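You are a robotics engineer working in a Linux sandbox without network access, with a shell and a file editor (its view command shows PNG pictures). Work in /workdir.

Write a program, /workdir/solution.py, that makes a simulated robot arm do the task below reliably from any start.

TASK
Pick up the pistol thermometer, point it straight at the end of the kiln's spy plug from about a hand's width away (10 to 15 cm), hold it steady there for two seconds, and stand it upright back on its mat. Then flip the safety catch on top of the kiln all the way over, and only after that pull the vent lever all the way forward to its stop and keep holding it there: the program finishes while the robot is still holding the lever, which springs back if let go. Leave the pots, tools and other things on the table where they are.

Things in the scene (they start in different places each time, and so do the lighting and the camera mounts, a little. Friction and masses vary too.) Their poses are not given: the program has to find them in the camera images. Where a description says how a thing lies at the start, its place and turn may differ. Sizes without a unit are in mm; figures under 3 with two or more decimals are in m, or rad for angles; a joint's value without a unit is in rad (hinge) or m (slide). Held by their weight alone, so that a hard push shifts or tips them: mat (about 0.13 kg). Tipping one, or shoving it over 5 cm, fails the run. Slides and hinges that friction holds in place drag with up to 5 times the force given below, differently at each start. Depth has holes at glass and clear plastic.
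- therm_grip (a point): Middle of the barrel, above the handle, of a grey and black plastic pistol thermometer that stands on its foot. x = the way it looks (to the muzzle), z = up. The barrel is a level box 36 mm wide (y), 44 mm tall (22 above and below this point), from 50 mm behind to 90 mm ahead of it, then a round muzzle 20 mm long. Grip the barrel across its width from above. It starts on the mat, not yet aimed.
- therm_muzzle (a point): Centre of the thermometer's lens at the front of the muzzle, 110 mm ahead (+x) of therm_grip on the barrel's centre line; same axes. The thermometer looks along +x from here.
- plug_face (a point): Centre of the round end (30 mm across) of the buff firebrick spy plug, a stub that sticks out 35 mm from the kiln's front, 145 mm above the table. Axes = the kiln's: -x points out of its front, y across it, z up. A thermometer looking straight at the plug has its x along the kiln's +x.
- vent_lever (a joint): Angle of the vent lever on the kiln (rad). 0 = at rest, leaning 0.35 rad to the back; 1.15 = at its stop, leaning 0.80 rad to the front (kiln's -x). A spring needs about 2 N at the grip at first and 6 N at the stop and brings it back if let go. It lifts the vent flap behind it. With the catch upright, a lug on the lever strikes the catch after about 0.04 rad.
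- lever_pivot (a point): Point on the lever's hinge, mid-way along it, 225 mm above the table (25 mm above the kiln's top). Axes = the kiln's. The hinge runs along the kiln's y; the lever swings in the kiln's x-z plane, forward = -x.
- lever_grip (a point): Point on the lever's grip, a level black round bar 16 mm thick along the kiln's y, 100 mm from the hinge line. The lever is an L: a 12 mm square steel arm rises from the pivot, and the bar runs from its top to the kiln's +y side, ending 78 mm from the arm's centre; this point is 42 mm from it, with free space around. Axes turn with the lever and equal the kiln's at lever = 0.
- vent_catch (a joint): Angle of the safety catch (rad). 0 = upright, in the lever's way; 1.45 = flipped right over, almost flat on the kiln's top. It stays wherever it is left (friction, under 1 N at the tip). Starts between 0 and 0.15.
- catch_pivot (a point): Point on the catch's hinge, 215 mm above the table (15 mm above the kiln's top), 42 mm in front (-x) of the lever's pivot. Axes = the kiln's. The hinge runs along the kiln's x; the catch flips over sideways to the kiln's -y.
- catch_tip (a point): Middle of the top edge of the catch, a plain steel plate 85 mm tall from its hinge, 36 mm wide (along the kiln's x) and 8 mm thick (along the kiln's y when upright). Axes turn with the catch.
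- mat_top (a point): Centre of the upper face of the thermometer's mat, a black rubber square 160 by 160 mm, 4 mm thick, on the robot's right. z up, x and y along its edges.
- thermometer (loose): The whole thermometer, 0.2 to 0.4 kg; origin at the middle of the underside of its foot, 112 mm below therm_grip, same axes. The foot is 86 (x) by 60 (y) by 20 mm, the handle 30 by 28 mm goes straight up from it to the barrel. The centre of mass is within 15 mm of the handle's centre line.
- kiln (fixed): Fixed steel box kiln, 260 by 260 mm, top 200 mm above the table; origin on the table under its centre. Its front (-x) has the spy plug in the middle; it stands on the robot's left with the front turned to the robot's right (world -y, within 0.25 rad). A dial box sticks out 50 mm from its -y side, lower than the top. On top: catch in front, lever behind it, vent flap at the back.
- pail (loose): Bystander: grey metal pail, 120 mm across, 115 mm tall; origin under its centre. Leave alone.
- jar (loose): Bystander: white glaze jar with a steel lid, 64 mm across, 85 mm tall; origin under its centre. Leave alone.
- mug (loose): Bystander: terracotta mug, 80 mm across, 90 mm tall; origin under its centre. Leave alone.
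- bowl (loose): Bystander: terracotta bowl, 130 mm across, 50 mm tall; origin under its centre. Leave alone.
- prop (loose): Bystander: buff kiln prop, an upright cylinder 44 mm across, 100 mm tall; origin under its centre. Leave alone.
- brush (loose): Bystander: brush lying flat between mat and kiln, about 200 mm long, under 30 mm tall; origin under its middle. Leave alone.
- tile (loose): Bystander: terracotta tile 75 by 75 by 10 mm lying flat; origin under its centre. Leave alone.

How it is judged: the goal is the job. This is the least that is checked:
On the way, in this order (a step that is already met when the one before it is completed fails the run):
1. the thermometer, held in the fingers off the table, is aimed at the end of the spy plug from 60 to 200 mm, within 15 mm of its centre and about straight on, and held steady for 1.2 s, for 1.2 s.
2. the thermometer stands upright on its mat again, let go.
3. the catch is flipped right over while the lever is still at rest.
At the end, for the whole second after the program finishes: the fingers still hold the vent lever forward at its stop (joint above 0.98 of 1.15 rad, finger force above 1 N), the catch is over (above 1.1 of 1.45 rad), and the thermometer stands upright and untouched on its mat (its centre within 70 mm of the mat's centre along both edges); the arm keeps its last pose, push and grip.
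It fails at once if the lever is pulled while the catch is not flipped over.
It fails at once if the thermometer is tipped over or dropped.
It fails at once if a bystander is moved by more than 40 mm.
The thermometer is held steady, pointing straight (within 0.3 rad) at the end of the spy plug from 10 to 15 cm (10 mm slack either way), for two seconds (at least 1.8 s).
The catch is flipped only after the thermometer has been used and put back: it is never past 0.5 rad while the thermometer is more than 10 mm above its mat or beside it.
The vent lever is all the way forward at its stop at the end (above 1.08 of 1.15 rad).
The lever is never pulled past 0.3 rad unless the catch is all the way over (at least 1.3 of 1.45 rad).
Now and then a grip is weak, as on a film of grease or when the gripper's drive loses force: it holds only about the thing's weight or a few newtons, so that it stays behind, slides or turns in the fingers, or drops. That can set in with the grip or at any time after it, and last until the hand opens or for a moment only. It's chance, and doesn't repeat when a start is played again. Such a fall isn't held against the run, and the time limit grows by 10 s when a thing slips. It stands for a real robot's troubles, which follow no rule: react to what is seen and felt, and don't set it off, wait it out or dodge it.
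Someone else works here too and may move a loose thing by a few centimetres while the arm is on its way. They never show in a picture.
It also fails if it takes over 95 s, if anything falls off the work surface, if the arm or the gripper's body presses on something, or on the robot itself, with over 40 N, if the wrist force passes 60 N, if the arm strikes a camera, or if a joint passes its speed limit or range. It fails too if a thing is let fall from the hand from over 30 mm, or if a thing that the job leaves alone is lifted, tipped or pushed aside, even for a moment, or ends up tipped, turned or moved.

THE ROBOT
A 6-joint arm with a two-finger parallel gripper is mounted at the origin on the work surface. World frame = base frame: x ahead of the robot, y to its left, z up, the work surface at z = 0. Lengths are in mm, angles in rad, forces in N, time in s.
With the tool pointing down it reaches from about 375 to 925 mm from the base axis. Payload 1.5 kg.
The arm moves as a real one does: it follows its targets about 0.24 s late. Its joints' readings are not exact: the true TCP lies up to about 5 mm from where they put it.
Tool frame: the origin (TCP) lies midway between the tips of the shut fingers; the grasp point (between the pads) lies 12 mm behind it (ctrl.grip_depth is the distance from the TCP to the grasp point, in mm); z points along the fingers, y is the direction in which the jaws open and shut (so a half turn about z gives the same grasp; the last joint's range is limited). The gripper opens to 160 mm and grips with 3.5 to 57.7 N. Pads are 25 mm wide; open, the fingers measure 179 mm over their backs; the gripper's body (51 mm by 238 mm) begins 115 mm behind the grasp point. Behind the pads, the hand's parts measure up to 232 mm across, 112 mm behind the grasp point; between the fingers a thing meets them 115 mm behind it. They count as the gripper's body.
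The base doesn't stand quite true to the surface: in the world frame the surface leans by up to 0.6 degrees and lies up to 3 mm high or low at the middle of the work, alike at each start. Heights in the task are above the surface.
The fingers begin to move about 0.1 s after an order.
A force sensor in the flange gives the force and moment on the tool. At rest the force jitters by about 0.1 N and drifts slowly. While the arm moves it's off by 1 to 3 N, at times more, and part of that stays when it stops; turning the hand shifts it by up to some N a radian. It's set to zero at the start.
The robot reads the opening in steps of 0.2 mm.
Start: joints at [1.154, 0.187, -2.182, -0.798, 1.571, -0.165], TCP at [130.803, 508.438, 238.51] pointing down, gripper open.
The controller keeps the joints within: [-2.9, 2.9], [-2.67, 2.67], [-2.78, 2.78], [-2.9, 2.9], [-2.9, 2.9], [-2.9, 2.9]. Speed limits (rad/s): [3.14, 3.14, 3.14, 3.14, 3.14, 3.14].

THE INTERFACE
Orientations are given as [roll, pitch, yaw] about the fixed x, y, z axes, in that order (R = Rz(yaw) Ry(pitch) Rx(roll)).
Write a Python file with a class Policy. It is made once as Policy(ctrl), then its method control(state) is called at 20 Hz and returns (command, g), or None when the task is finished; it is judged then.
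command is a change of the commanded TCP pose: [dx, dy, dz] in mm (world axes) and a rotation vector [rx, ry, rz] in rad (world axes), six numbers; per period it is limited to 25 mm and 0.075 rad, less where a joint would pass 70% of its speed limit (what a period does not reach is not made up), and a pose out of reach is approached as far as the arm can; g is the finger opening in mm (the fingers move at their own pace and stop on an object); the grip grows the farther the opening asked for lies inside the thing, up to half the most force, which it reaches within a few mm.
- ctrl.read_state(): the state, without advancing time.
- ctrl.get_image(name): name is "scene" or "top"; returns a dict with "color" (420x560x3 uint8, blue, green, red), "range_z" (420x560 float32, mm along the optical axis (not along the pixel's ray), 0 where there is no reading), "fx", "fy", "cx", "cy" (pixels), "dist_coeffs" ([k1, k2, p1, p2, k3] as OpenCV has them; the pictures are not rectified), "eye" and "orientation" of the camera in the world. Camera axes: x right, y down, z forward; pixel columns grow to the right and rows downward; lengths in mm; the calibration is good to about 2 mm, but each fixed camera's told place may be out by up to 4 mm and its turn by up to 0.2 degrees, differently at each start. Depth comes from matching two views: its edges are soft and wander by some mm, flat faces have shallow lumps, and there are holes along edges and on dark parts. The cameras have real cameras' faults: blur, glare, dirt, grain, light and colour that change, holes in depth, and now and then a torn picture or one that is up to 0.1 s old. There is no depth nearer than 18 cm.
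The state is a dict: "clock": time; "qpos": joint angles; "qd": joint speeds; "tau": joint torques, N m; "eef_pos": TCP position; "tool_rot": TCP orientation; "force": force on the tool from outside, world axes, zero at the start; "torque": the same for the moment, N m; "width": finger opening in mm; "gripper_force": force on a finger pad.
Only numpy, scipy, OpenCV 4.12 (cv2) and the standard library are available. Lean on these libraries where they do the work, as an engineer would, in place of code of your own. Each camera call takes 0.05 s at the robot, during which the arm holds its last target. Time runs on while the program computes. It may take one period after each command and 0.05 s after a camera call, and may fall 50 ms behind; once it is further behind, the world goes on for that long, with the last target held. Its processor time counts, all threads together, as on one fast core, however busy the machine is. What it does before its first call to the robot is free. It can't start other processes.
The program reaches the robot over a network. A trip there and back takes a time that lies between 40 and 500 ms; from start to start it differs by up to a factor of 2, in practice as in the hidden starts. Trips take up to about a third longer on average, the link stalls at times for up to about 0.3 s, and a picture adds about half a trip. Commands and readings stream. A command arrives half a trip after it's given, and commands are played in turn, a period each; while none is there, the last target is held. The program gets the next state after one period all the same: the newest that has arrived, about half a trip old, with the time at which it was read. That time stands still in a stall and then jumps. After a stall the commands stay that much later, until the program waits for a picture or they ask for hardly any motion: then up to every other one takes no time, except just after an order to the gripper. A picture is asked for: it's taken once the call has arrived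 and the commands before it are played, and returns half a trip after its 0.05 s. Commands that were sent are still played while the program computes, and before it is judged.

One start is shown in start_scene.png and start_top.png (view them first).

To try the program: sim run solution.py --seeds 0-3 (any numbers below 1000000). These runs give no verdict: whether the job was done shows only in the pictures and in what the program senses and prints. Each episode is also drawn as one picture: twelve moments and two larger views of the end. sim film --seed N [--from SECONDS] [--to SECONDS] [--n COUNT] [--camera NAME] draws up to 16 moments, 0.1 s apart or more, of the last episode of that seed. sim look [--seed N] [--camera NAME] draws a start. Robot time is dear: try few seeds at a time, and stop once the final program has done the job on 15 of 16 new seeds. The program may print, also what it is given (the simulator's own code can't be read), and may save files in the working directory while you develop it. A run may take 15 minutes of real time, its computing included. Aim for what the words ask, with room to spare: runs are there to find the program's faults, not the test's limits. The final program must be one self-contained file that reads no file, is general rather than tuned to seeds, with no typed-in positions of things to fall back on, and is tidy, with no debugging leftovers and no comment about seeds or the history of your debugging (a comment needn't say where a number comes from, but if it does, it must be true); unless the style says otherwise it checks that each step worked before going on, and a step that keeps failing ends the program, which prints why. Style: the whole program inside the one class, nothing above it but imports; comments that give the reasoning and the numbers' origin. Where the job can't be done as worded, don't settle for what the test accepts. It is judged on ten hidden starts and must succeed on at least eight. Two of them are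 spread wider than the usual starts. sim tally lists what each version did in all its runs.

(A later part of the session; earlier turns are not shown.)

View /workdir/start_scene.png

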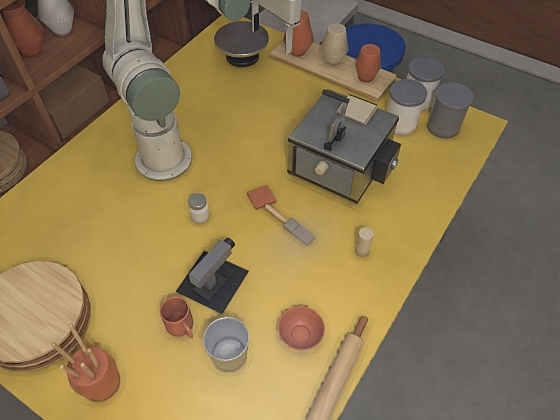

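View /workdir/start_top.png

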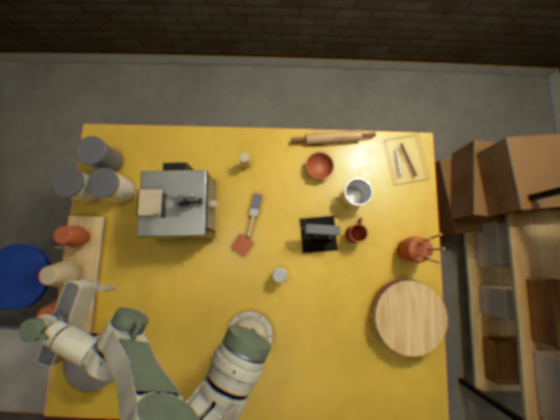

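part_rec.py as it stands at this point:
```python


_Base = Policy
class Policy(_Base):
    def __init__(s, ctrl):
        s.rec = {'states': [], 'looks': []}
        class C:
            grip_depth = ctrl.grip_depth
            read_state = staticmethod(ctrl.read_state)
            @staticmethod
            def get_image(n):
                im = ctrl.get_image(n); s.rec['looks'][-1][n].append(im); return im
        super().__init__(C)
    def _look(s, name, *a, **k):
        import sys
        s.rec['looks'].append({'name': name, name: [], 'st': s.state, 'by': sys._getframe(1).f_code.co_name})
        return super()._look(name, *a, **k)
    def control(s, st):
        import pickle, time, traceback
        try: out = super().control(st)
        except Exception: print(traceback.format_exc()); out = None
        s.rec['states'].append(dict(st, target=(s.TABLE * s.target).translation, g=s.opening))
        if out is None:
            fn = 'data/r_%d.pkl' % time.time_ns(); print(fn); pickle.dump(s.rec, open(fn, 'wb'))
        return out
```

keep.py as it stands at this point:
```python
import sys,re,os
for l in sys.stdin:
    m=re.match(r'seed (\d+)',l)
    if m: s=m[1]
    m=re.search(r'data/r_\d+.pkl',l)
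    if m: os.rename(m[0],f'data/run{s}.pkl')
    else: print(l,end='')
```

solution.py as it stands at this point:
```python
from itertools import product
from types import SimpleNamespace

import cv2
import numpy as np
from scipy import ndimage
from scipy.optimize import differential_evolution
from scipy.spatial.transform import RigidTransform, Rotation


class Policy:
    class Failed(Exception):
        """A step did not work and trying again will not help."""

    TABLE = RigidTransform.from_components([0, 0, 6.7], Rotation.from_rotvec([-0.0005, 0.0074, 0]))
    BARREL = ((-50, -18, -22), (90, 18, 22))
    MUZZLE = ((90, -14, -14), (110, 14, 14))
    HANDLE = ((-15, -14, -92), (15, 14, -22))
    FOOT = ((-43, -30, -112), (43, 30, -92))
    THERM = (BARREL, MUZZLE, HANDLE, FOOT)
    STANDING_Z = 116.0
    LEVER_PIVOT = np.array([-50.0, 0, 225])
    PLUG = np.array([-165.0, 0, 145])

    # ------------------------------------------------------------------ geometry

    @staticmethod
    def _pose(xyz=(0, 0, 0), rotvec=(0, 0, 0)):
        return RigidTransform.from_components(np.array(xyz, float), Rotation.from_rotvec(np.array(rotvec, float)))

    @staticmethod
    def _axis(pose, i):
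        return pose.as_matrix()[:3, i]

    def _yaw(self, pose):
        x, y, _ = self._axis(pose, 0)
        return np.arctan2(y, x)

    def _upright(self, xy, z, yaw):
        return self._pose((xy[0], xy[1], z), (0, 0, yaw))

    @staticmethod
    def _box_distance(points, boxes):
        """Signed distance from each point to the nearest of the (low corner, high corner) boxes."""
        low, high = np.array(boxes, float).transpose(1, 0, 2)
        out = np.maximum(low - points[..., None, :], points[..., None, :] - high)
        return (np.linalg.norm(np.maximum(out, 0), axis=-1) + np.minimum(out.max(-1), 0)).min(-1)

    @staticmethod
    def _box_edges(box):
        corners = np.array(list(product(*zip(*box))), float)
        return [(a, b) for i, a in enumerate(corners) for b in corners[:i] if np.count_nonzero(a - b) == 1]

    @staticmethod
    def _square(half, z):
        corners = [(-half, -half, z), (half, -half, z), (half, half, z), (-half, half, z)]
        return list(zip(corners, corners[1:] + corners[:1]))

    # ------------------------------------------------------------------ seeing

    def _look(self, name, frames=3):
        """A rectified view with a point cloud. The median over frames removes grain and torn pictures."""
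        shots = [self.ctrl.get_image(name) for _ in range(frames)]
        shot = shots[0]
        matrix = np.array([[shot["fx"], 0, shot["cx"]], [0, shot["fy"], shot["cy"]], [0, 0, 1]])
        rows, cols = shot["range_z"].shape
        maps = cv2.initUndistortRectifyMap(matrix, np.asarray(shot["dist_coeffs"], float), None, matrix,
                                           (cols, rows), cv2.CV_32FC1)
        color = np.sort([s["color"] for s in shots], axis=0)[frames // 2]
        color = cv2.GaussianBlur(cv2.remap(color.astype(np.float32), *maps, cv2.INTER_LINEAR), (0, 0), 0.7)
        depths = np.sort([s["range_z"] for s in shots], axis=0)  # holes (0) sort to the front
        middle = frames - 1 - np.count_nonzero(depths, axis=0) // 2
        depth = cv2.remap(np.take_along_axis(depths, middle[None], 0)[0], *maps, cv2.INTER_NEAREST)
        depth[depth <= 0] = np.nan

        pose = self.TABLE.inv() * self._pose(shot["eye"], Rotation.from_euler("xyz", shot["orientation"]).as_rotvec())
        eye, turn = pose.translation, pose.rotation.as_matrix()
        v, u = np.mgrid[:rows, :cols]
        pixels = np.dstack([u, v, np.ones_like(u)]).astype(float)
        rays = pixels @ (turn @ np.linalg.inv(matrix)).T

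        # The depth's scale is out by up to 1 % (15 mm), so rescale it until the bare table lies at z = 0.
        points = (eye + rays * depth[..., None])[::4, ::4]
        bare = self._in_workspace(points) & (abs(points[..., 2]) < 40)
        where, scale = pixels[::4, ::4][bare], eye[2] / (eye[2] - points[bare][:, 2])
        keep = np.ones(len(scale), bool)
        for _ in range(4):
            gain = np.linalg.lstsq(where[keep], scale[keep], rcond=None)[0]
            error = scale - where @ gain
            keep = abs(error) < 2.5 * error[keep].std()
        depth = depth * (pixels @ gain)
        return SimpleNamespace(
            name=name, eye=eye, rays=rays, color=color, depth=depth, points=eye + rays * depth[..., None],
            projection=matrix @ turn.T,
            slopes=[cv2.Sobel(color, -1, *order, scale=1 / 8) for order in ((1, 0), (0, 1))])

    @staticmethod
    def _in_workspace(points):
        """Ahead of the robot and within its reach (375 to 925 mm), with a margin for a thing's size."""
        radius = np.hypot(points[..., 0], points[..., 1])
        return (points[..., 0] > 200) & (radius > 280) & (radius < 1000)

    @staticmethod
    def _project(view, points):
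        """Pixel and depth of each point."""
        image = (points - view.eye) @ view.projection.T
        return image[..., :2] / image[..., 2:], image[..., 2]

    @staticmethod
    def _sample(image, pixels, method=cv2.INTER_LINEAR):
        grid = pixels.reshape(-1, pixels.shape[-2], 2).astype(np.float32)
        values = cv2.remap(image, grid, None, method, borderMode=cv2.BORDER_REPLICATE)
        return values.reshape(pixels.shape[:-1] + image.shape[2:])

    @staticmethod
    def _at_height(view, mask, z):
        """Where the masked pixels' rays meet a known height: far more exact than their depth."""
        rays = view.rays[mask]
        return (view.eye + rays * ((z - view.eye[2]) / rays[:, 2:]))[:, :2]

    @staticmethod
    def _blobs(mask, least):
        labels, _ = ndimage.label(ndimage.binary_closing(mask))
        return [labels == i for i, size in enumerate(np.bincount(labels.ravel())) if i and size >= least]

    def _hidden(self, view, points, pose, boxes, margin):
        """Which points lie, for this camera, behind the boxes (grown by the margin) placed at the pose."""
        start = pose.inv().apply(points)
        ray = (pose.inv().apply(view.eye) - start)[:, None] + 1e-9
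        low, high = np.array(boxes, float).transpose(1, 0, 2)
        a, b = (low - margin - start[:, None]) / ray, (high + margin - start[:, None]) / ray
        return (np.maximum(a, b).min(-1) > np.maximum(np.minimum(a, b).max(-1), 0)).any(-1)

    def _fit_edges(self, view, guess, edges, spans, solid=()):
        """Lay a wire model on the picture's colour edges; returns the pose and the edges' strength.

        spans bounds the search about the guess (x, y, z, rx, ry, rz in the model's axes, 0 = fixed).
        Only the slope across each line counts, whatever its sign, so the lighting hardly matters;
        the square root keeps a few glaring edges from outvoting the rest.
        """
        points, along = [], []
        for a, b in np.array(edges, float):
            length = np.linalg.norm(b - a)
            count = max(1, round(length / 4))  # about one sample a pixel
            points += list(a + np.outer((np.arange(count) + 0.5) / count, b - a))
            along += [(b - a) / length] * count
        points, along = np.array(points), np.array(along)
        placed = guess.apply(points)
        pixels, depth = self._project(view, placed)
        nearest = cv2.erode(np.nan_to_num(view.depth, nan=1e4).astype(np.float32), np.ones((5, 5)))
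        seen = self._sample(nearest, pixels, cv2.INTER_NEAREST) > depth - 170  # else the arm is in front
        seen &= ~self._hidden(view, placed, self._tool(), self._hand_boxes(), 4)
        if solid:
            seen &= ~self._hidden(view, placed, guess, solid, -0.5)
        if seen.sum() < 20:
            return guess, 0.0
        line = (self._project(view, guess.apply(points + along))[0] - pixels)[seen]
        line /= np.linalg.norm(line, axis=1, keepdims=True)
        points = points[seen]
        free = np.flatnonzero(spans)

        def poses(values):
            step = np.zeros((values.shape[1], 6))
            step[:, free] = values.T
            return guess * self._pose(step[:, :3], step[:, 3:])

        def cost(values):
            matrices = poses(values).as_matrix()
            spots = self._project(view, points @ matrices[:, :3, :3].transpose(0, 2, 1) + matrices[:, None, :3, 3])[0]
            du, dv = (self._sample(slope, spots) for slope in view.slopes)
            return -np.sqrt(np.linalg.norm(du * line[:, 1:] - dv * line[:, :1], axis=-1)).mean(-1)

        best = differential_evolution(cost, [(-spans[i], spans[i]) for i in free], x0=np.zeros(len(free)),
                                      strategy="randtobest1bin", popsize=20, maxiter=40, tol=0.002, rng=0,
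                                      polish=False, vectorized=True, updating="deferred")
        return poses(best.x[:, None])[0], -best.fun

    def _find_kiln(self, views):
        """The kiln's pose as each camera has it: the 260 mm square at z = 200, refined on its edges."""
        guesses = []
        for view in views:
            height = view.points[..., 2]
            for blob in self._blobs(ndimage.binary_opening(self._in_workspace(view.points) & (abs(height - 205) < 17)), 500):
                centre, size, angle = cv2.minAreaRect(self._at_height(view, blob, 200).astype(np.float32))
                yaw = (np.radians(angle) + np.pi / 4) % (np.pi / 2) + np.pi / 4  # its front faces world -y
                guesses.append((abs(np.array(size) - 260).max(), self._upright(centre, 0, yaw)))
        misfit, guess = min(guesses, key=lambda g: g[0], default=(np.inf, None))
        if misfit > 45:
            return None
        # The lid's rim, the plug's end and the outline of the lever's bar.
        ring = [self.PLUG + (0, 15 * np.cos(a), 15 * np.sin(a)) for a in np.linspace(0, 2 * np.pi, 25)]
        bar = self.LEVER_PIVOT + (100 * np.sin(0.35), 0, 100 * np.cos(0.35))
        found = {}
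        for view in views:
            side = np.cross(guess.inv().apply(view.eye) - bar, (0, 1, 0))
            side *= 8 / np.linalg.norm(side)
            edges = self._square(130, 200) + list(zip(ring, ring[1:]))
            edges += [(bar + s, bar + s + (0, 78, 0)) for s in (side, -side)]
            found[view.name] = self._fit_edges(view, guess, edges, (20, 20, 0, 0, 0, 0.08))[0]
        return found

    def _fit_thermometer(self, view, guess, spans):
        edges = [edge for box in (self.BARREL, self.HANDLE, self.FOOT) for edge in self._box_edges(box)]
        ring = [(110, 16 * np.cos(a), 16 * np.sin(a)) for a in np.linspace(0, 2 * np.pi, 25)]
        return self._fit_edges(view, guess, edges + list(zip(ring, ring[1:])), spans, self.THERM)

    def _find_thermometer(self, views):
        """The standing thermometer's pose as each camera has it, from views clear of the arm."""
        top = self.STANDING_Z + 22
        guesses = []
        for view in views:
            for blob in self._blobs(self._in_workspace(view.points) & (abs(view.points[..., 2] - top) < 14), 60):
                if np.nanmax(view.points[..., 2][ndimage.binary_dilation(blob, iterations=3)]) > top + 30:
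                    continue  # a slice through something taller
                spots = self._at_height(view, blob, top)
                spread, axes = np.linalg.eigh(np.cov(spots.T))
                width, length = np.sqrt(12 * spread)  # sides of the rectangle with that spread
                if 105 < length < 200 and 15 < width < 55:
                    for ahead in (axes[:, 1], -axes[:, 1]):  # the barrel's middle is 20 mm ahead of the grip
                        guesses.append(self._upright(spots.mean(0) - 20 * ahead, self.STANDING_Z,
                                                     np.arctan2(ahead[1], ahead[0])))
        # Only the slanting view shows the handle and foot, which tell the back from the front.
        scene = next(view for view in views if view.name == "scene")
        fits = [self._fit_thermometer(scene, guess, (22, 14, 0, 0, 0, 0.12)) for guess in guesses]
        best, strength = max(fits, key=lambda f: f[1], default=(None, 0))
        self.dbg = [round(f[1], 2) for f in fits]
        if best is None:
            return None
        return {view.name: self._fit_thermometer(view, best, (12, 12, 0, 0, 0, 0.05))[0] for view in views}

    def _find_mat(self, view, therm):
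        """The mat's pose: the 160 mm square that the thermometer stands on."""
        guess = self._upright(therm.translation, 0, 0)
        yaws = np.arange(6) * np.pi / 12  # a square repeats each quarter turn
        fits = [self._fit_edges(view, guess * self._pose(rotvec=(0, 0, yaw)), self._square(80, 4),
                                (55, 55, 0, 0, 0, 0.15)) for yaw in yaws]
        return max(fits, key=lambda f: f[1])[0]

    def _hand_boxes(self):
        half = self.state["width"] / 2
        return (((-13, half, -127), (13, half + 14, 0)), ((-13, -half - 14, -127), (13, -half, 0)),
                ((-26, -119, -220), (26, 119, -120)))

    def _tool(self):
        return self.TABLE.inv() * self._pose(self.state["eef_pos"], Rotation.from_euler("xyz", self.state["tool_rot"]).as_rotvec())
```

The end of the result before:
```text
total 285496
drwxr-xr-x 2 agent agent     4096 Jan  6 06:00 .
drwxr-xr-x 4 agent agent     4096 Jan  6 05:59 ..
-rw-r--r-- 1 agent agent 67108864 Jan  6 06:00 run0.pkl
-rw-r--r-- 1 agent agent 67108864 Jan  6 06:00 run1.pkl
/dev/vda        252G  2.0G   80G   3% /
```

```bash
cd /workdir; cat > part_head.py <<'E'
from collections import deque
from itertools import product
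from types import SimpleNamespace

import cv2
import numpy as np
from scipy import ndimage
from scipy.optimize import differential_evolution
from scipy.spatial.transform import RigidTransform, Rotation


class Policy:
    """Read the kiln with the pistol thermometer, put it back, flip the catch and hold the vent lever.

    Depth finds things roughly; wire models laid on the colour edges then place them to a mm or two.
    Cameras and arm still disagree by some mm, so every hard contact (the mat, the stops of catch
    and lever) is found by force. The job is a generator that yields one command per period.
    Poses are in the table's frame, in mm and rad. Sizes are the task's unless a comment says otherwise.
    """

    class Failed(Exception):
        """A step did not work and trying again will not help."""

    class Slipped(Exception):
        """The thermometer no longer sits in the fingers as it was gripped."""

    PERIOD = 0.05
    TRIES = 4

    # The table's frame in the robot's. The lean is the same at each start; this is the mean of 24
    # plane fits to depth pictures, which is better than the fit that any one start can give.
    TABLE = RigidTransform.from_components([0, 0, 6.7], Rotation.from_rotvec([-0.0005, 0.0074, 0]))
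    DOWN = RigidTransform.from_rotation(Rotation.from_rotvec([np.pi, 0, 0]))

    # The thermometer as boxes (low corner, high corner) about therm_grip.
    BARREL = ((-50, -18, -22), (90, 18, 22))
    MUZZLE = ((90, -14, -14), (110, 14, 14))  # its thickness is judged from the pictures
    HANDLE = ((-15, -14, -92), (15, 14, -22))
    FOOT = ((-43, -30, -112), (43, 30, -92))
    THERM = (BARREL, MUZZLE, HANDLE, FOOT)
    STANDING_Z = 116.0  # therm_grip is 112 mm above the foot, and the mat is 4 mm thick
    CARRY_Z = 154.0  # the foot passes 12 mm over a 30 mm brush

    # In the kiln's frame. The lever's bar shows at x = -15 in the pictures, and at rest it is
    # 100 sin(0.35) = 34 mm behind its pivot.
    KILN = (((-165, -200, 0), (130, 130, 330)),)  # with room for plug, dial box and lever
    PLUG = np.array([-165.0, 0, 145])
    LEVER_PIVOT = np.array([-49.0, 0, 225])
    CATCH_PIVOT = LEVER_PIVOT + (-42, 0, -10)
    CATCH_STOP = 1.45
    LEVER_STOP = 1.15

    # The arm was measured to push with about 15 N per mm downward, and it runs on for about 0.3 s
    # after a contact, so at this speed (mm/s) a contact stays near 20 N, a third of the limit.
    CREEP = 4.0

    def __init__(self, ctrl):
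        self.ctrl = ctrl
        self.state = None
        self.recent = deque(maxlen=4)  # the last readings, without the repeats of a stalled link
        self.target = None  # the commanded tool pose
        self.opening = 110.0
        self.scene_shift = np.zeros(3)  # correction to the scene camera's told place
        self.kiln = self.mat = None
        self.obstacles = np.zeros((0, 3))
        self.held = None  # the thermometer's pose in the tool's frame
        self.weight = 0.0
        self.steps = self._job()

    def control(self, state):
        if self.state is None or state["clock"] > self.state["clock"]:
            self.recent.append(state)
        self.state = state
        try:
            return next(self.steps, None)
        except self.Failed as reason:
            self._say(f"giving up: {reason}")
            return None

    def _say(self, text):
        print(f"{self.state['clock']:5.1f} s: {text}")

    # ------------------------------------------------------------------ the job

    def _job(self):
        self.target = self._tool()
        therm = self._survey()
        yield from self._use_thermometer(therm)
        yield from self._flip_catch()
        yield from self._pull_lever()

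    def _survey(self):
        """Find kiln, mat and bystanders; returns the thermometer's pose."""
        for _ in range(self.TRIES):
            views = [self._look("scene"), self._look("top")]
            kiln, therm = self._find_kiln(views), self._find_thermometer(views)
            if kiln and therm is not None:
                break
        else:
            raise self.Failed("cannot see the " + ("thermometer" if kiln else "kiln"))
        # The two cameras' mounting errors are independent, so go by the middle between them.
        self.scene_shift = (kiln["top"].translation - kiln["scene"].translation) / 2
        shift = self._pose(self.scene_shift)
        self.kiln = shift * kiln["scene"]
        self.mat = shift * self._find_mat(views[0], therm)
        for view in views:
            self._note_obstacles(view, shift * therm)
        return shift * therm

    def _use_thermometer(self, therm):
        """Pick up, aim, put back. After a slip, stand it down, grip it afresh and do what is left."""
        aimed = False
        for _ in range(self.TRIES):
            try:
                yield from self._pick_up(therm)
                if not aimed:
                    yield from self._aim()
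                    aimed = True
            except self.Slipped as reason:
                self._say(f"the thermometer {reason}")
            therm = yield from self._put_back()
            # The foot's half length is 43 mm, so within 37 mm of the centre all of it is on the mat.
            if aimed and abs(self.mat.inv().apply(therm.translation)[:2]).max() < 37:
                self._say("the thermometer stands on its mat")
                return
        raise self.Failed("the thermometer keeps slipping")

    def _pick_up(self, therm):
        # Someone may move it while the arm is on its way: look from just above it and again astride it.
        for _ in range(self.TRIES + 2):
            grasp = self._grasp(therm)
            self.opening = self._widest_opening(grasp)
            yield from self._travel(self._raised(grasp, 75))
            seen = yield from self._locate(therm)
            if not self._near(seen, therm, 12, 0.12):
                therm = seen
                continue
            yield from self._go(self._grasp(seen), 100)
            therm = yield from self._locate(seen)
            if self._near(self._grasp(therm), self.target, 6, 0.08):
                break
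        else:
            raise self.Failed("cannot line the fingers up with the thermometer")
        empty = self._force()
        yield from self._fingers(24)
        self.held = self.target.inv() * therm
        self._check_width()

        # The pads have now centred and squared the barrel, while the mat still fixes its height.
        # Whatever sideways offset the camera sees is therefore its error against the arm.
        ahead = self._axis(self.target, 0) * np.sign(self._axis(self.held, 0)[0])
        gripped = self._upright(self._tool().translation, therm.translation[2], np.arctan2(ahead[1], ahead[0]))
        seen, _ = self._fit_thermometer(self._look("scene"), gripped, (12, 14, 0, 0, 0, 0))
        along, across, _ = gripped.inv().apply(seen.translation)
        self._shift_scene(-across * self._axis(gripped, 1))
        self.held = self._tool().inv() * gripped * self._pose((along, 0, 0))

        # A short lift first: if it stays behind, it is still between the pads and has nowhere to fall.
        yield from self._go(self._raised(self.target, 15), 40)
        self.weight = empty[2] - self._force()[2]
        self._check_hold()

    def _grasp(self, therm):
        """Fingertips 18 mm below the barrel's middle: the pads then lie fully on its 44 mm sides."""
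        tool = self._pose((0, 0, -18)) * self.DOWN
        return self._handier(therm * tool, self._aim_pose(125, 0) * tool)

    def _widest_opening(self, grasp):
        for opening in (110, 90, 74):
            fingers = (((-13, -opening / 2 - 10, -100), (13, opening / 2 + 10, 0)),)
            if self._clearance(grasp, fingers) > 15:
                return opening
        return 60

    def _aim_pose(self, distance, turn):
        """Looking at the plug 0.04 rad downward, which keeps the foot at carrying height over the brush."""
        return self.kiln * self._pose(self.PLUG, (0, 0.04, turn)) * self._pose((-110 - distance, 0, 0))

    def _aim(self):
        # Dead ahead from the middle of the 10 to 15 cm, unless a bystander is in the way there.
        choice = max(product((125, 113, 137), (0, 0.07, -0.07, 0.14, -0.14)),
                     key=lambda c: min(self._clearance(self._aim_pose(*c), self.THERM), 20) - 10 * abs(c[1]))
        yield from self._carry(self._aim_pose(*choice))
        self._check_hold()
        for _ in range(self.TRIES):
            yield from self._go(self._aim_pose(*choice) * self.held.inv(), 40)
            began = self.state["clock"]
            while self.state["clock"] < began + 2.4:
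                yield from self._wait(self.PERIOD)
                self._check_width()
            self._check_hold()
            distance, *miss = (self._tool() * self.held).inv().apply(self.kiln.apply(self.PLUG)) - (110, 0, 0)
            if np.hypot(*miss) < 8:  # about half the plug's radius
                self._say(f"held on the plug from {distance:.0f} mm, {np.hypot(*miss):.0f} mm off its centre")
                return
        raise self.Slipped("creeps in the fingers")

    def _carry(self, goal):
        """Take the held thermometer to the goal pose, rising only as far as the bystanders demand."""
        def way(z):
            return [self._raised(pose, max(z - pose.translation[2], 0)) for pose in (start, goal)]

        now = self.target * self.held
        start = self._upright(now.translation, now.translation[2], self._yaw(now))
        for z in self.CARRY_Z + np.arange(0, 120, 15):  # the last one clears even the pail
            if all(self._clearance(self._between(*way(z), s), self.THERM) > 15 for s in np.linspace(0, 1, 16)):
                break
        for pose in (*way(z), goal):
            tool = pose * self.held.inv()
            if not self._near(tool, self.target, 1, 0.005):
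                if (yield from self._move(tool, 130, until=lambda: not self._grips(36))):
                    self._check_width()
        yield from self._settle()

    def _check_width(self):
        if not self._grips(36):
            raise self.Slipped(f"is not between the pads (opening {self.state['width']:.0f} mm)")

    def _see_hold(self):
        """Update self.held from a picture; returns how far it has slid (mm) and turned (rad).

        Between flat pads gravity can only slide it down and pitch it, and one camera can tell these
        two apart. A sideways offset is again the camera's error against the arm.
        """
        self._check_width()
        view, believed = self._look("scene"), self._tool() * self.held
        seen, strength = self._fit_thermometer(view, believed, (0, 5, 6, 0, 0.08, 0))
        rough, _ = self._fit_thermometer(view, self._raised(believed, -18), (0, 3, 24, 0, 0.5, 0))
        other, other_strength = self._fit_thermometer(view, rough, (0, 3, 5, 0, 0.08, 0))
        if other_strength > 1.03 * strength:  # a wide search has to win clearly
            seen = other
        change = believed.inv() * seen
        _, across, slide = change.translation
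        self._note_obstacles(view, seen)
        self._shift_scene(-0.5 * across * self._axis(believed, 1))  # half, to average over the looks
        self.held = self.held * self._pose((0, -across, 0)) * change
        return abs(slide), change.rotation.magnitude()

    def _check_hold(self):
        slide, turn = self._see_hold()
        if slide > 7 or turn > 0.1:
            raise self.Slipped(f"slid {slide:.0f} mm and turned {turn:.2f} rad in the fingers")

    def _shift_scene(self, shift):
        self.scene_shift = self.scene_shift + shift
        self.kiln, self.mat = self._pose(shift) * self.kiln, self._pose(shift) * self.mat

    def _put_back(self):
        """Stand the thermometer on the mat, if it is still held, and let go; returns where it then stands."""
        try:
            self._check_width()
            yield from self._set_down()
        except self.Slipped as reason:
            self._say(f"letting go: the thermometer {reason}")
        left = self._tool() * self.held
        yield from self._fingers(min(self._widest_opening(self.target), 90))
        yield from self._go(self._raised(self.target, 75), 100)
        return (yield from self._locate(self._upright(left.translation, self.STANDING_Z, self._yaw(left))))

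    def _set_down(self):
        now = self.target * self.held
        stayed = now.translation[2] < self.STANDING_Z + 18  # it never got past the trial lift
        if stayed:
            spot = self._upright(now.translation, self.STANDING_Z, self._yaw(now))
        else:
            spots = [self._upright(self.mat.translation, self.STANDING_Z, self._yaw(now) + turn)
                     for turn in (0, 0.3, -0.3, 0.6, -0.6)]  # the muzzle overhangs the mat
            spot = max(spots, key=lambda pose: min(self._clearance(pose, self.THERM), 20))
            yield from self._carry(self._raised(spot, self.CARRY_Z - self.STANDING_Z))
            self._see_hold()
        hanging = self._force()[2]
        yield from self._go(self._raised(spot, 0 if stayed else 8) * self.held.inv(), 40, exact=False)
        # Feel for the mat until it pushes back with more than the heaviest thermometer weighs (4 N).
        lowest = self._raised(self.target, -25)
        if not (yield from self._feel(lowest, lambda: self._force(2)[2] - hanging > 4.5)):
            raise self.Slipped("gives way instead of pressing on the mat")

    def _locate(self, expected):
        """The standing thermometer's pose: near where it is expected, or else anywhere on the table."""
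        view = self._look("scene")
        therm = self._refind_thermometer(view, expected)
        if therm is None:
            self._say("lost sight of the thermometer; moving the arm out of the view")
            self.opening = max(self.opening, 74)
            yield from self._travel(self._handier(self.kiln * self._pose((0, 0, 400)) * self.DOWN))
            for _ in range(self.TRIES):
                view = self._look("scene")
                therm = self._find_thermometer([view, self._look("top")])
                if therm is not None:
                    break
            else:
                raise self.Failed("the thermometer is nowhere to be seen standing upright")
        self._note_obstacles(view, therm)
        if abs(self.mat.inv().apply(therm.translation)[:2]).max() > 110:  # on the bare table
            therm, _ = self._fit_thermometer(view, self._raised(therm, -4), (6, 6, 0, 0, 0, 0.03))
        return therm

    def _catch_pose(self, angle):
        """Shut fingertips against the catch's face, 65 mm from its hinge, with the catch at this angle.

        The face is 4 mm from the plate's middle and the fingertip's edge about 7 mm from the TCP.
        Pushing 6 mm ahead of the plate's centre line keeps the fingers off the lever's lug.
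        """
        face = Rotation.from_rotvec((angle, 0, 0)).apply((-6, 4, 65))
        return self._handier(self.kiln * self._pose(self.CATCH_PIVOT + face + (0, 7, 0)) * self.DOWN,
                             self.kiln * self.DOWN, own=False)

    def _flip_catch(self):
        for _ in range(self.TRIES):
            beside = self._pose(22 * self._axis(self.kiln, 1)) * self._catch_pose(0)
            self.opening = 0
            yield from self._travel(beside)
            # Follow the catch's arc to 11 mm short of its stop, then press on until the force rises
            # well over the hinge's drag.
            yield from self._move(self._catch_pose(0), 50)
            yield from self._follow(lambda s: self._catch_pose(1.28 * s), 2.2)
            yield from self._wait(0.2)
            drag = self._force()[2]
            stopped = yield from self._feel(self._catch_pose(1.65), lambda: self._force(2)[2] - drag > 6)
            # Arm and table together are known to about 6 mm in height, which is 0.1 rad of the catch.
            short = self.target.translation[2] - self._catch_pose(self.CATCH_STOP).translation[2]
            yield from self._move(self._raised(self.target, 25), 100)
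            if stopped and short < 6:
                self._say(f"the catch is on its stop ({short:+.1f} mm from the expected height)")
                return
            self._say("the catch did not reach its stop")
        raise self.Failed("the catch will not go over")

    def _lever_pose(self, angle, back_off=0):
        """Fingers across the lever's bar, with the lever at this angle.

        The hand keeps one tilt, 0.4 rad to the front, and the round bar turns between the pads. So an
        error in the pivot's place cannot make hand and lever bind, the force sensor keeps its zero,
        and the rear finger holds the spring by its shape, without relying on friction.
        """
        grip = self.LEVER_PIVOT + Rotation.from_rotvec((0, 0.35 - angle, 0)).apply((0, 44, 100))
        tool = self._pose((0, 0, back_off - self.ctrl.grip_depth - 3), (0, 0, np.pi / 2)) * self.DOWN
        return self._handier(self.kiln * self._pose(grip, (0, -0.4, 0)) * tool, self.kiln * tool, own=False)

    def _lever_angle(self):
        """The lever's angle that puts its bar midway between the pads."""
        x, _, z = self.kiln.inv().apply(self._tool().translation) - self.LEVER_PIVOT
        return 0.75 - np.arcsin(np.clip((x * np.cos(0.4) + z * np.sin(0.4)) / 100, -1, 1))

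    def _pull_lever(self):
        def lost():
            return not self._grips(16)

        def pull():
            return (self._force(2) - empty) @ backward

        backward = self.kiln.rotation.apply((np.cos(0.8), 0, np.sin(0.8)))  # the bar's way back from the stop
        for _ in range(self.TRIES):
            self.opening = 60
            yield from self._travel(self._lever_pose(0, 60))
            # Grip 4 mm forward: an error then draws the lever against its spring, not against its rest.
            yield from self._go(self._lever_pose(0.04), 80)
            empty = self._force()
            yield from self._fingers(6)
            if not lost() and not (yield from self._follow(lambda s: self._lever_pose(0.04 + s), 2.6, lost)):
                yield from self._wait(0.2)
                spring = pull()
                stopped = yield from self._follow(lambda s: self._lever_pose(1.04 + 0.3 * s), 30 / 6,
                                                  lambda: lost() or pull() > spring + 6, ease=False)
                yield from self._wait(0.8)
                angle = self._lever_angle()
                if stopped and not lost() and pull() > spring + 3 and angle > self.LEVER_STOP - 0.1:
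                    self._say(f"holding the lever on its stop ({angle:.2f} rad by the arm, {pull():.0f} N)")
                    return
            self._say("the lever is not held on its stop; easing it back to grip again")
            angle = self._lever_angle()
            yield from self._follow(lambda s: self._lever_pose(angle + (0.04 - angle) * s), 0.3 + 1.5 * abs(angle))
            yield from self._fingers(60)
            yield from self._move(self._lever_pose(0, 60), 100)
        raise self.Failed("cannot hold the lever on its stop")

    # ------------------------------------------------------------------ moving and feeling

    def _tool(self):
        turn = Rotation.from_euler("xyz", self.state["tool_rot"])
        return self.TABLE.inv() * self._pose(self.state["eef_pos"], turn.as_rotvec())

    def _hand_boxes(self):
        """The two fingers and the gripper's body in the tool's frame, as far as they hide things."""
        half = self.state["width"] / 2
        return (((-13, half, -127), (13, half + 14, 0)), ((-13, -half - 14, -127), (13, -half, 0)),
                ((-26, -119, -220), (26, 119, -120)))

    def _force(self, count=4):
        """The wrist force. Its zero shifts as the hand turns, so only differences mean anything."""
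        return np.mean([state["force"] for state in self.recent][-count:], axis=0)

    def _grips(self, thickness):
        return abs(self.state["width"] - thickness) < 3

    def _send(self, pose):
        old, new = self.TABLE * self.target, self.TABLE * pose
        self.target = pose
        yield np.r_[new.translation - old.translation, (new.rotation * old.rotation.inv()).as_rotvec()], self.opening

    def _wait(self, seconds, until=None):
        for _ in range(round(seconds / self.PERIOD)):
            if until and until():
                return
            yield np.zeros(6), self.opening

    def _fingers(self, opening):
        """Order an opening and wait until the fingers are there, or pressing on something."""
        closing = opening < self.state["width"]
        self.opening = opening
        yield from self._wait(2, lambda: all(
            abs(state["width"] - opening) < 2 or
            (closing and state["gripper_force"] > 1 and abs(state["width"] - self.state["width"]) < 0.5)
            for state in self.recent))

    def _follow(self, path, seconds, until=None, ease=True):
        """Command path(s) for s from 0 to 1; returns whether `until` cut it short."""
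        before = self._force()
        for s in np.linspace(0, 1, int(seconds / self.PERIOD) + 2)[1:]:
            if until and until():
                return True
            # No planned contact comes near this, nor does the shift of the sensor's zero in a turn.
            if np.linalg.norm(self._force(2) - before) > 32:
                yield from self._send(self._tool())
                raise self.Failed("the hand ran into something")
            yield from self._send(path(s * s * (3 - 2 * s) if ease else s))
        return False

    def _coordinates(self, pose):
        """Radius, bearing, height, and the roll, pitch and yaw away from pointing straight down.

        The yaw is counted from the bearing, so it nearly equals minus the last joint's angle, and a
        move that is even in these coordinates never takes that joint round through its limit.
        """
        x, y, z = pose.translation
        bearing = np.arctan2(y, x)
        turn = Rotation.from_rotvec((0, 0, -bearing)) * (pose * self.DOWN).rotation
        return np.r_[np.hypot(x, y), bearing, z, turn.as_euler("xyz")]

    def _between(self, start, goal, s, swing=False):
        """The pose a share s of the way: in a straight line, or swinging about the robot's base."""
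        radius, bearing, z, *angles = (1 - s) * self._coordinates(start) + s * self._coordinates(goal)
        around = Rotation.from_rotvec((0, 0, bearing))
        place = around.apply((radius, 0, z)) if swing else (1 - s) * start.translation + s * goal.translation
        return RigidTransform.from_components(place, around * Rotation.from_euler("xyz", angles)) * self.DOWN

    def _handier(self, tool, later, own=True):
        """Of a tool pose and its half-turned twin, the one that keeps the last joint nearer its middle."""
        poses = [tool, later] if own else [later]
        twins = (self._pose(), self._pose(rotvec=(0, 0, np.pi)))
        return tool * min(twins, key=lambda twin: max(abs(self._coordinates(p * twin)[5] + 0.2) for p in poses))

    def _move(self, goal, speed, until=None, swing=False):
        """An eased move at this mean speed. Its peak is 1.5 times the mean, so a mean turn of 0.85 rad/s
        stays under the 0.075 rad a period that the controller allows; short moves keep under 1.5 m/s2."""
        start = self.target
        distance = np.linalg.norm(goal.translation - start.translation)
        _, bearing, _, roll, pitch, yaw = self._coordinates(goal) - self._coordinates(start)
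        turn = max(np.linalg.norm((roll, pitch, yaw + bearing)), abs(yaw), abs(bearing))
        seconds = max(distance / speed, turn / 0.85, np.sqrt(6 * distance / 1500))
        return (yield from self._follow(lambda s: self._between(start, goal, s, swing), seconds, until))

    def _settle(self):
        yield from self._wait(0.3)
        yield from self._wait(1.0, lambda: self._near(self._tool(), self.target, 0.8, 0.004))

    def _go(self, goal, speed, exact=True):
        """Move through free air and come to rest; make up for whatever the controller left out."""
        for _ in range(self.TRIES):
            yield from self._move(goal, speed)
            yield from self._settle()
            if not exact or self._near(self._tool(), goal, 2, 0.008):
                return
            yield from self._wait(0.3)
            self.target = self._tool()
        raise self.Failed("the arm does not reach its target")

    def _travel(self, goal):
        """Take the empty hand to the goal; if that is far, by way of 385 mm, 50 mm over the lever's top."""
        far = np.linalg.norm((goal.translation - self.target.translation)[:2]) > 80
        height = max(385 * far, goal.translation[2], self.target.translation[2])
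        for pose in (self.target, goal):
            over = self._raised(pose, height - pose.translation[2])
            yield from self._move(over, 300, swing=True)
        yield from self._go(goal, 250)

    def _feel(self, goal, touched):
        """Creep toward the goal until touched(), then take the push off; returns whether it touched."""
        start = self.target
        seconds = np.linalg.norm(goal.translation - start.translation) / self.CREEP
        felt = yield from self._follow(lambda s: self._between(start, goal, s), seconds, touched, ease=False)
        yield from self._send(self._raised(self.target, self._tool().translation[2] - self.target.translation[2]))
        return felt
E
python3 - <<'E'
s=open('part_vision.py').read()
s=s[:s.index('    def _hand_boxes')]
s=s.replace("eye, turn = pose.translation, pose.rotation.as_matrix()","eye, turn = pose.translation + (self.scene_shift if name == \"scene\" else 0), pose.rotation.as_matrix()")
s=s.replace('''    @staticmethod
    def _box_distance''','''    def _raised(self, pose, height):
        return self._pose((0, 0, height)) * pose

    @staticmethod
    def _near(a, b, distance, angle):
        step = a.inv() * b
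        return np.linalg.norm(step.translation) < distance and step.rotation.magnitude() < angle

    @staticmethod
    def _box_distance''')
a=s.index('    def _find_thermometer'); b=s.index('    def _find_mat')
s=s[:a]+'''    def _barrel_level(self, view):
        """Pixels at the height of the standing barrel's top, which is 23 mm over the tallest bystander."""
        height = view.points[..., 2] - (self.STANDING_Z + 22)
        taller = ndimage.binary_dilation(height > 25, iterations=3)  # their flanks pass through that height
        return self._in_workspace(view.points) & (abs(height) < 14) & ~taller

    def _barrel_guesses(self, view, mask):
        """Both ways round, the poses that these pixels suggest, if they have a barrel's shape."""
        spots = self._at_height(view, mask, self.STANDING_Z + 22)
        if len(spots) < 40:
            return []
        spread, axes = np.linalg.eigh(np.cov(spots.T))
        width, length = np.sqrt(12 * abs(spread))  # sides of the rectangle with that spread
        if not (70 < length < 200 and 12 < width < 55):
            return []
        return [self._upright(spots.mean(0) - 20 * ahead, self.STANDING_Z, np.arctan2(ahead[1], ahead[0]))
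                for ahead in (axes[:, 1], -axes[:, 1])]  # the barrel's middle is 20 mm ahead of the grip

    def _best_standing(self, view, guesses):
        """Fit each guess; of the fits whose barrel the depth confirms, return the sharpest, or None."""
        fits = []
        for guess in guesses:
            pose, _ = self._fit_thermometer(view, guess, (30, 14, 0, 0, 0, 0.15))
            pose, strength = self._fit_thermometer(view, pose, (4, 4, 0, 0, 0, 0.04))
            ridge = pose.apply(np.linspace((-42, 0, 22), (82, 0, 22), 32))
            pixels, depth = self._project(view, ridge)
            error = self._sample(view.depth.astype(np.float32), pixels, cv2.INTER_NEAREST) - depth
            error = error[(error > -40) & ~self._hidden(view, ridge, self._tool(), self._hand_boxes(), 4)]
            if len(error) >= 4 and np.mean(abs(error) < 25) > 0.75:
                fits.append((strength, pose))
        return max(fits, key=lambda fit: fit[0])[1] if fits else None

    def _find_thermometer(self, views):
        """Search the whole table. The first view is the slanting one: it shows handle and foot, which
        tell the back from the front."""
        return self._best_standing(views[0], [guess for view in views
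                                              for blob in self._blobs(self._barrel_level(view), 60)
                                              for guess in self._barrel_guesses(view, blob)])

    def _refind_thermometer(self, view, expected):
        """Search about the expected pose, with the hand hiding part of the barrel."""
        mask = self._barrel_level(view) & (np.linalg.norm(view.points - expected.apply((20, 0, 22)), axis=-1) < 140)
        if mask.any():
            mask[mask] = ~self._hidden(view, view.points[mask], self._tool(), self._hand_boxes(), 10)
        guesses = [guess for guess in self._barrel_guesses(view, mask) if self._near(guess, expected, 100, 1.2)]
        return self._best_standing(view, [expected] + guesses)

'''+s[b:]
s+='''    def _note_obstacles(self, view, therm):
        """Add what stands higher than the brush (30 mm), other than thermometer, kiln and arm."""
        height = view.points[..., 2]
        mask = self._in_workspace(view.points) & (height > 30) & ~ndimage.binary_dilation(height > 128, iterations=7)
        points = view.points[ndimage.binary_opening(mask, np.ones((2, 2)))][::2]
        for pose, boxes in ((therm, self.THERM), (self.kiln, self.KILN), (self._tool(), self._hand_boxes())):
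            if len(points):
                points = points[~self._hidden(view, points, pose, boxes, 22)]
        # Soft depth shows thin rims too low, so count each point a quarter higher as well.
        self.obstacles = np.vstack([self.obstacles, points, points * (1, 1, 1.25)])

    def _clearance(self, pose, boxes):
        nearby = self.obstacles[np.linalg.norm(self.obstacles - pose.translation, axis=1) < 170]
        return self._box_distance(pose.inv().apply(nearby), boxes).min() if len(nearby) else np.inf
'''
h=open('part_head.py').read()
h=h.replace('''    def _handier(self, tool, later, own=True):
        """Of a tool pose and its half-turned twin, the one that keeps the last joint nearer its middle."""
        poses = [tool, later] if own else [later]
        twins = (self._pose(), self._pose(rotvec=(0, 0, np.pi)))
        return tool * min(twins, key=lambda twin: max(abs(self._coordinates(p * twin)[5] + 0.2) for p in poses))
''','''    def _handier(self, *poses):
        """The first tool pose or its half-turned twin: whichever keeps the last joint nearer its middle
        in all the poses. The wrist sits beside the arm's plane, which moves that middle by about 0.2 rad."""
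        twins = (self._pose(), self._pose(rotvec=(0, 0, np.pi)))
        return poses[0] * min(twins, key=lambda twin: max(abs(self._coordinates(p * twin)[5] + 0.2) for p in poses))
''')
h=h.replace('''self._handier(self.kiln * self._pose(self.CATCH_PIVOT + face + (0, 7, 0)) * self.DOWN,
                             self.kiln * self.DOWN, own=False)''','self.kiln * self._pose(self.CATCH_PIVOT + face + (0, 7, 0), (0, 0, np.pi)) * self.DOWN')
h=h.replace("(0, 0, np.pi / 2)) * self.DOWN","(0, 0, -np.pi / 2)) * self.DOWN").replace("self._handier(self.kiln * self._pose(grip, (0, -0.4, 0)) * tool, self.kiln * tool, own=False)","self.kiln * self._pose(grip, (0, -0.4, 0)) * tool")
open('solution.py','w').write(h+s)
E
cat > part_rec.py <<'E'


_Base = Policy
class Policy(_Base):
    def __init__(s, ctrl):
        s.rec = {'states': [], 'looks': []}
        class C:
            grip_depth = ctrl.grip_depth
            read_state = staticmethod(ctrl.read_state)
            @staticmethod
            def get_image(n):
                im = ctrl.get_image(n); s.rec['looks'][-1][n].append(im); return im
        super().__init__(C)
    def _look(s, name, *a, **k):
        import sys
        s.rec['looks'].append({'name': name, name: [], 'st': s.state, 'by': sys._getframe(1).f_code.co_name, 'shift': s.scene_shift.copy(), 'fits': [],
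            'held': None if s.held is None else s.held.as_matrix(), 'kiln': None if s.kiln is None else s.kiln.as_matrix(), 'mat': None if s.mat is None else s.mat.as_matrix()})
        return super()._look(name, *a, **k)
    def _fit_thermometer(s, *a):
        r = super()._fit_thermometer(*a); s.rec['looks'][-1]['fits'].append((r[0].as_matrix(), r[1])); return r
    def _see_hold(s):
        h = s.held; r = super()._see_hold(); c = h.inv() * s.held
        s._say('  hold dz %.1f pitch %.3f shift %s w %.1f g %.1f str %s' % (c.translation[2], c.rotation.as_rotvec()[1], s.scene_shift.round(1), s.weight, s.state['gripper_force'], np.round([f[1] for f in s.rec['looks'][-1]['fits']], 2))); return r
    def _refind_thermometer(s, v, e):
        r = super()._refind_thermometer(v, e)
        s._say('  refind ' + ('None' if r is None else '%s %.3f' % ((e.inv() * r).translation.round(1), (e.inv() * r).rotation.as_rotvec()[2]))); return r
    def control(s, st):
        import pickle, time, traceback, os
        try: out = super().control(st)
        except Exception: print(traceback.format_exc()); out = None
        s.rec['states'].append(dict(st, target=(s.TABLE * s.target).translation, g=s.opening))
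        if out is None:
            s._look('scene'); s._look('top')
            fn = 'data/r_%d.pkl' % time.time_ns(); print(fn); os.mkdir(fn)
            pickle.dump(s.rec['states'], open(fn + '/st', 'wb'))
            for i, l in enumerate(s.rec['looks']): pickle.dump(l, open(fn + '/l%02d' % i, 'wb'))
        return out
E
sed -i "s|if m: os.rename(m\[0\],f'data/run{s}.pkl')|if m: os.system(f'rm -rf data/run{s}'); os.rename(m[0],f'data/run{s}')|" keep.py
cat > go.sh <<'E'
cat solution.py part_rec.py $2 > dev.py; sim run dev.py --seeds $1 | python3 keep.py
E
rm part_head.py part_vision.py part_try.py; bash go.sh 0-3
```

```text
seed 0: ran (57.44 s, 2.72 s of it while the program computed)
  peaks (forces smoothed over 0.04 s; joint_speed as a share of its limit): {'wrist_N': 38.93, 'joint_speed': 0.37}
  printed:
      9.7 s:   refind [-0.5 -0.2  0. ] 0.010
     11.6 s:   refind [2. 0. 0.] -0.040
     14.0 s:   hold dz -1.7 pitch -0.034 shift [ 4.  -3.2 -0. ] w 2.6 g 28.4 str [4.92 4.99 4.95]
     15.1 s: the thermometer is not between the pads (opening 30 mm)
     15.1 s: letting go: the thermometer is not between the pads (opening 30 mm)
     17.2 s:   refind [-13.  -15.5   0. ] 0.425
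     19.4 s:   refind [ 0.  -0.3  0. ] -0.005
     21.4 s:   refind [-0.1 -0.2  0. ] -0.005
     23.6 s:   hold dz -0.6 pitch 0.008 shift [ 2.5 -3.3 -0. ] w 2.8 g 28.8 str [3.59 3.65 3.6 ]
     25.4 s:   hold dz -3.9 pitch -0.028 shift [ 4.1 -3.7 -0. ] w 2.8 g 28.8 str [5.64 5.75 5.63]
     28.8 s:   hold dz 4.3 pitch 0.024 shift [ 3.9 -3.7 -0. ] w 2.8 g 28.8 str [5.96 6.05 5.94]
     28.8 s: held on the plug from 125 mm, 1 mm off its centre
     30.4 s:   hold dz -4.2 pitch -0.013 shift [ 4.3 -3.8 -0. ] w 2.8 g 28.8 str [4.35 4.4  4.38]
     37.5 s:   refind [-1.4 -1.1  0. ] 0.004
     37.5 s: the thermometer stands on its mat
     47.7 s: the catch is on its stop (+0.6 mm from the expected height)
     55.4 s: giving up: the hand ran into something
seed 1: ran (67.6 s, 2.59 s of it while the program computed)
  peaks (forces smoothed over 0.04 s; joint_speed as a share of its limit): {'wrist_N': 35.71, 'joint_speed': 0.4}
  printed:
      9.6 s:   refind [ 0.3 -0.   0. ] -0.001
     11.8 s:   refind [ 0.1 -0.5  0. ] -0.025
     14.4 s:   hold dz -18.3 pitch -0.001 shift [-2.6  2.5  0. ] w 3.0 g 26.8 str [3.9  4.16 4.15]
     14.4 s: the thermometer slid 18 mm and turned 0.00 rad in the fingers
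     18.3 s:   refind [-1.4 -0.1  0. ] 0.011
     19.7 s:   refind [0. 0. 0.] -0.000
     21.9 s:   refind [ 0.1 -0.5  0. ] -0.015
     24.5 s:   hold dz -1.2 pitch -0.073 shift [-2.3  2.5  0. ] w 3.9 g 28.8 str [4.1  4.11 4.14]
     28.1 s:   hold dz -3.2 pitch 0.031 shift [-2.7  2.4  0. ] w 3.9 g 28.8 str [4.86 5.   4.86]
     31.6 s:   hold dz -0.8 pitch 0.009 shift [-2.5  2.5  0. ] w 3.9 g 28.8 str [5.08 5.17 5.06]
     31.6 s: held on the plug from 125 mm, 3 mm off its centre
     34.8 s:   hold dz 1.1 pitch -0.023 shift [-2.3  2.5  0. ] w 3.9 g 28.8 str [3.79 3.83 3.79]
     41.8 s:   refind [-6.4 -1.9  0. ] 0.009
     41.8 s: the thermometer stands on its mat
     52.7 s: the catch is on its stop (+0.6 mm from the expected height)
     65.3 s: holding the lever on its stop (1.18 rad by the arm, 22 N)
seed 2: ran (51.29 s, 1.93 s of it while the program computed)
  peaks (forces smoothed over 0.04 s; joint_speed as a share of its limit): {'wrist_N': 44.7, 'joint_speed': 0.38}
  printed:
      9.8 s:   refind [-0.1  0.1  0. ] 0.001
     11.8 s:   refind [-0.2  0.1  0. ] 0.005
     14.4 s:   hold dz 2.8 pitch 0.011 shift [ 5.4 -2.2  0. ] w 3.7 g 28.4 str [3.97 3.8  3.96]
     17.7 s:   hold dz 0.0 pitch -0.001 shift [ 5.3 -2.1  0. ] w 3.7 g 28.4 str [4.8  4.82 4.8 ]
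     21.0 s:   hold dz -0.8 pitch -0.001 shift [ 5.4 -2.2  0. ] w 3.7 g 28.4 str [4.76 4.77 4.75]
     21.0 s: held on the plug from 125 mm, 1 mm off its centre
     24.0 s:   hold dz -4.2 pitch -0.048 shift [ 5.8 -2.2  0. ] w 3.7 g 28.4 str [3.54 3.32 3.51]
     30.5 s:   refind [-2.4 -2.6  0. ] 0.011
     30.5 s: the thermometer stands on its mat
     41.4 s: the catch is on its stop (+0.3 mm from the expected height)
     49.2 s: giving up: the hand ran into something
seed 3: ran (50.03 s, 2.26 s of it while the program computed)
  peaks (forces smoothed over 0.04 s; joint_speed as a share of its limit): {'wrist_N': 40.85, 'joint_speed': 0.39}
  printed:
      9.6 s:   refind [0.2 0.2 0. ] 0.004
     11.6 s:   refind [0.2 0.1 0. ] 0.003
     14.3 s:   hold dz -3.8 pitch -0.039 shift [ 1.4  0.8 -0. ] w 3.2 g 28.5 str [3.51 3.55 3.53]
     17.1 s:   hold dz 5.3 pitch 0.048 shift [ 1.1  0.8 -0. ] w 3.2 g 28.5 str [5.11 5.09 5.1 ]
     20.7 s:   hold dz 0.1 pitch 0.002 shift [ 1.3  0.8 -0. ] w 3.2 g 28.5 str [5.29 5.29 5.29]
     20.7 s: held on the plug from 125 mm, 0 mm off its centre
     23.2 s:   hold dz -2.4 pitch -0.055 shift [ 1.1  0.8 -0. ] w 3.2 g 28.5 str [3.7  3.75 3.76]
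     29.5 s:   refind [-4.2 -1.4  0. ] 0.011
     29.5 s: the thermometer stands on its mat
     40.3 s: the catch is on its stop (+0.4 mm from the expected height)
     47.7 s: giving up: the hand ran into something
seed 0 drawn, picture: /workdir/pics/film_18_0.png
seed 1 drawn, picture: /workdir/pics/film_18_1.png
seed 2 drawn, picture: /workdir/pics/film_18_2.png
seed 3 drawn, picture: /workdir/pics/film_18_3.png
4 run
```

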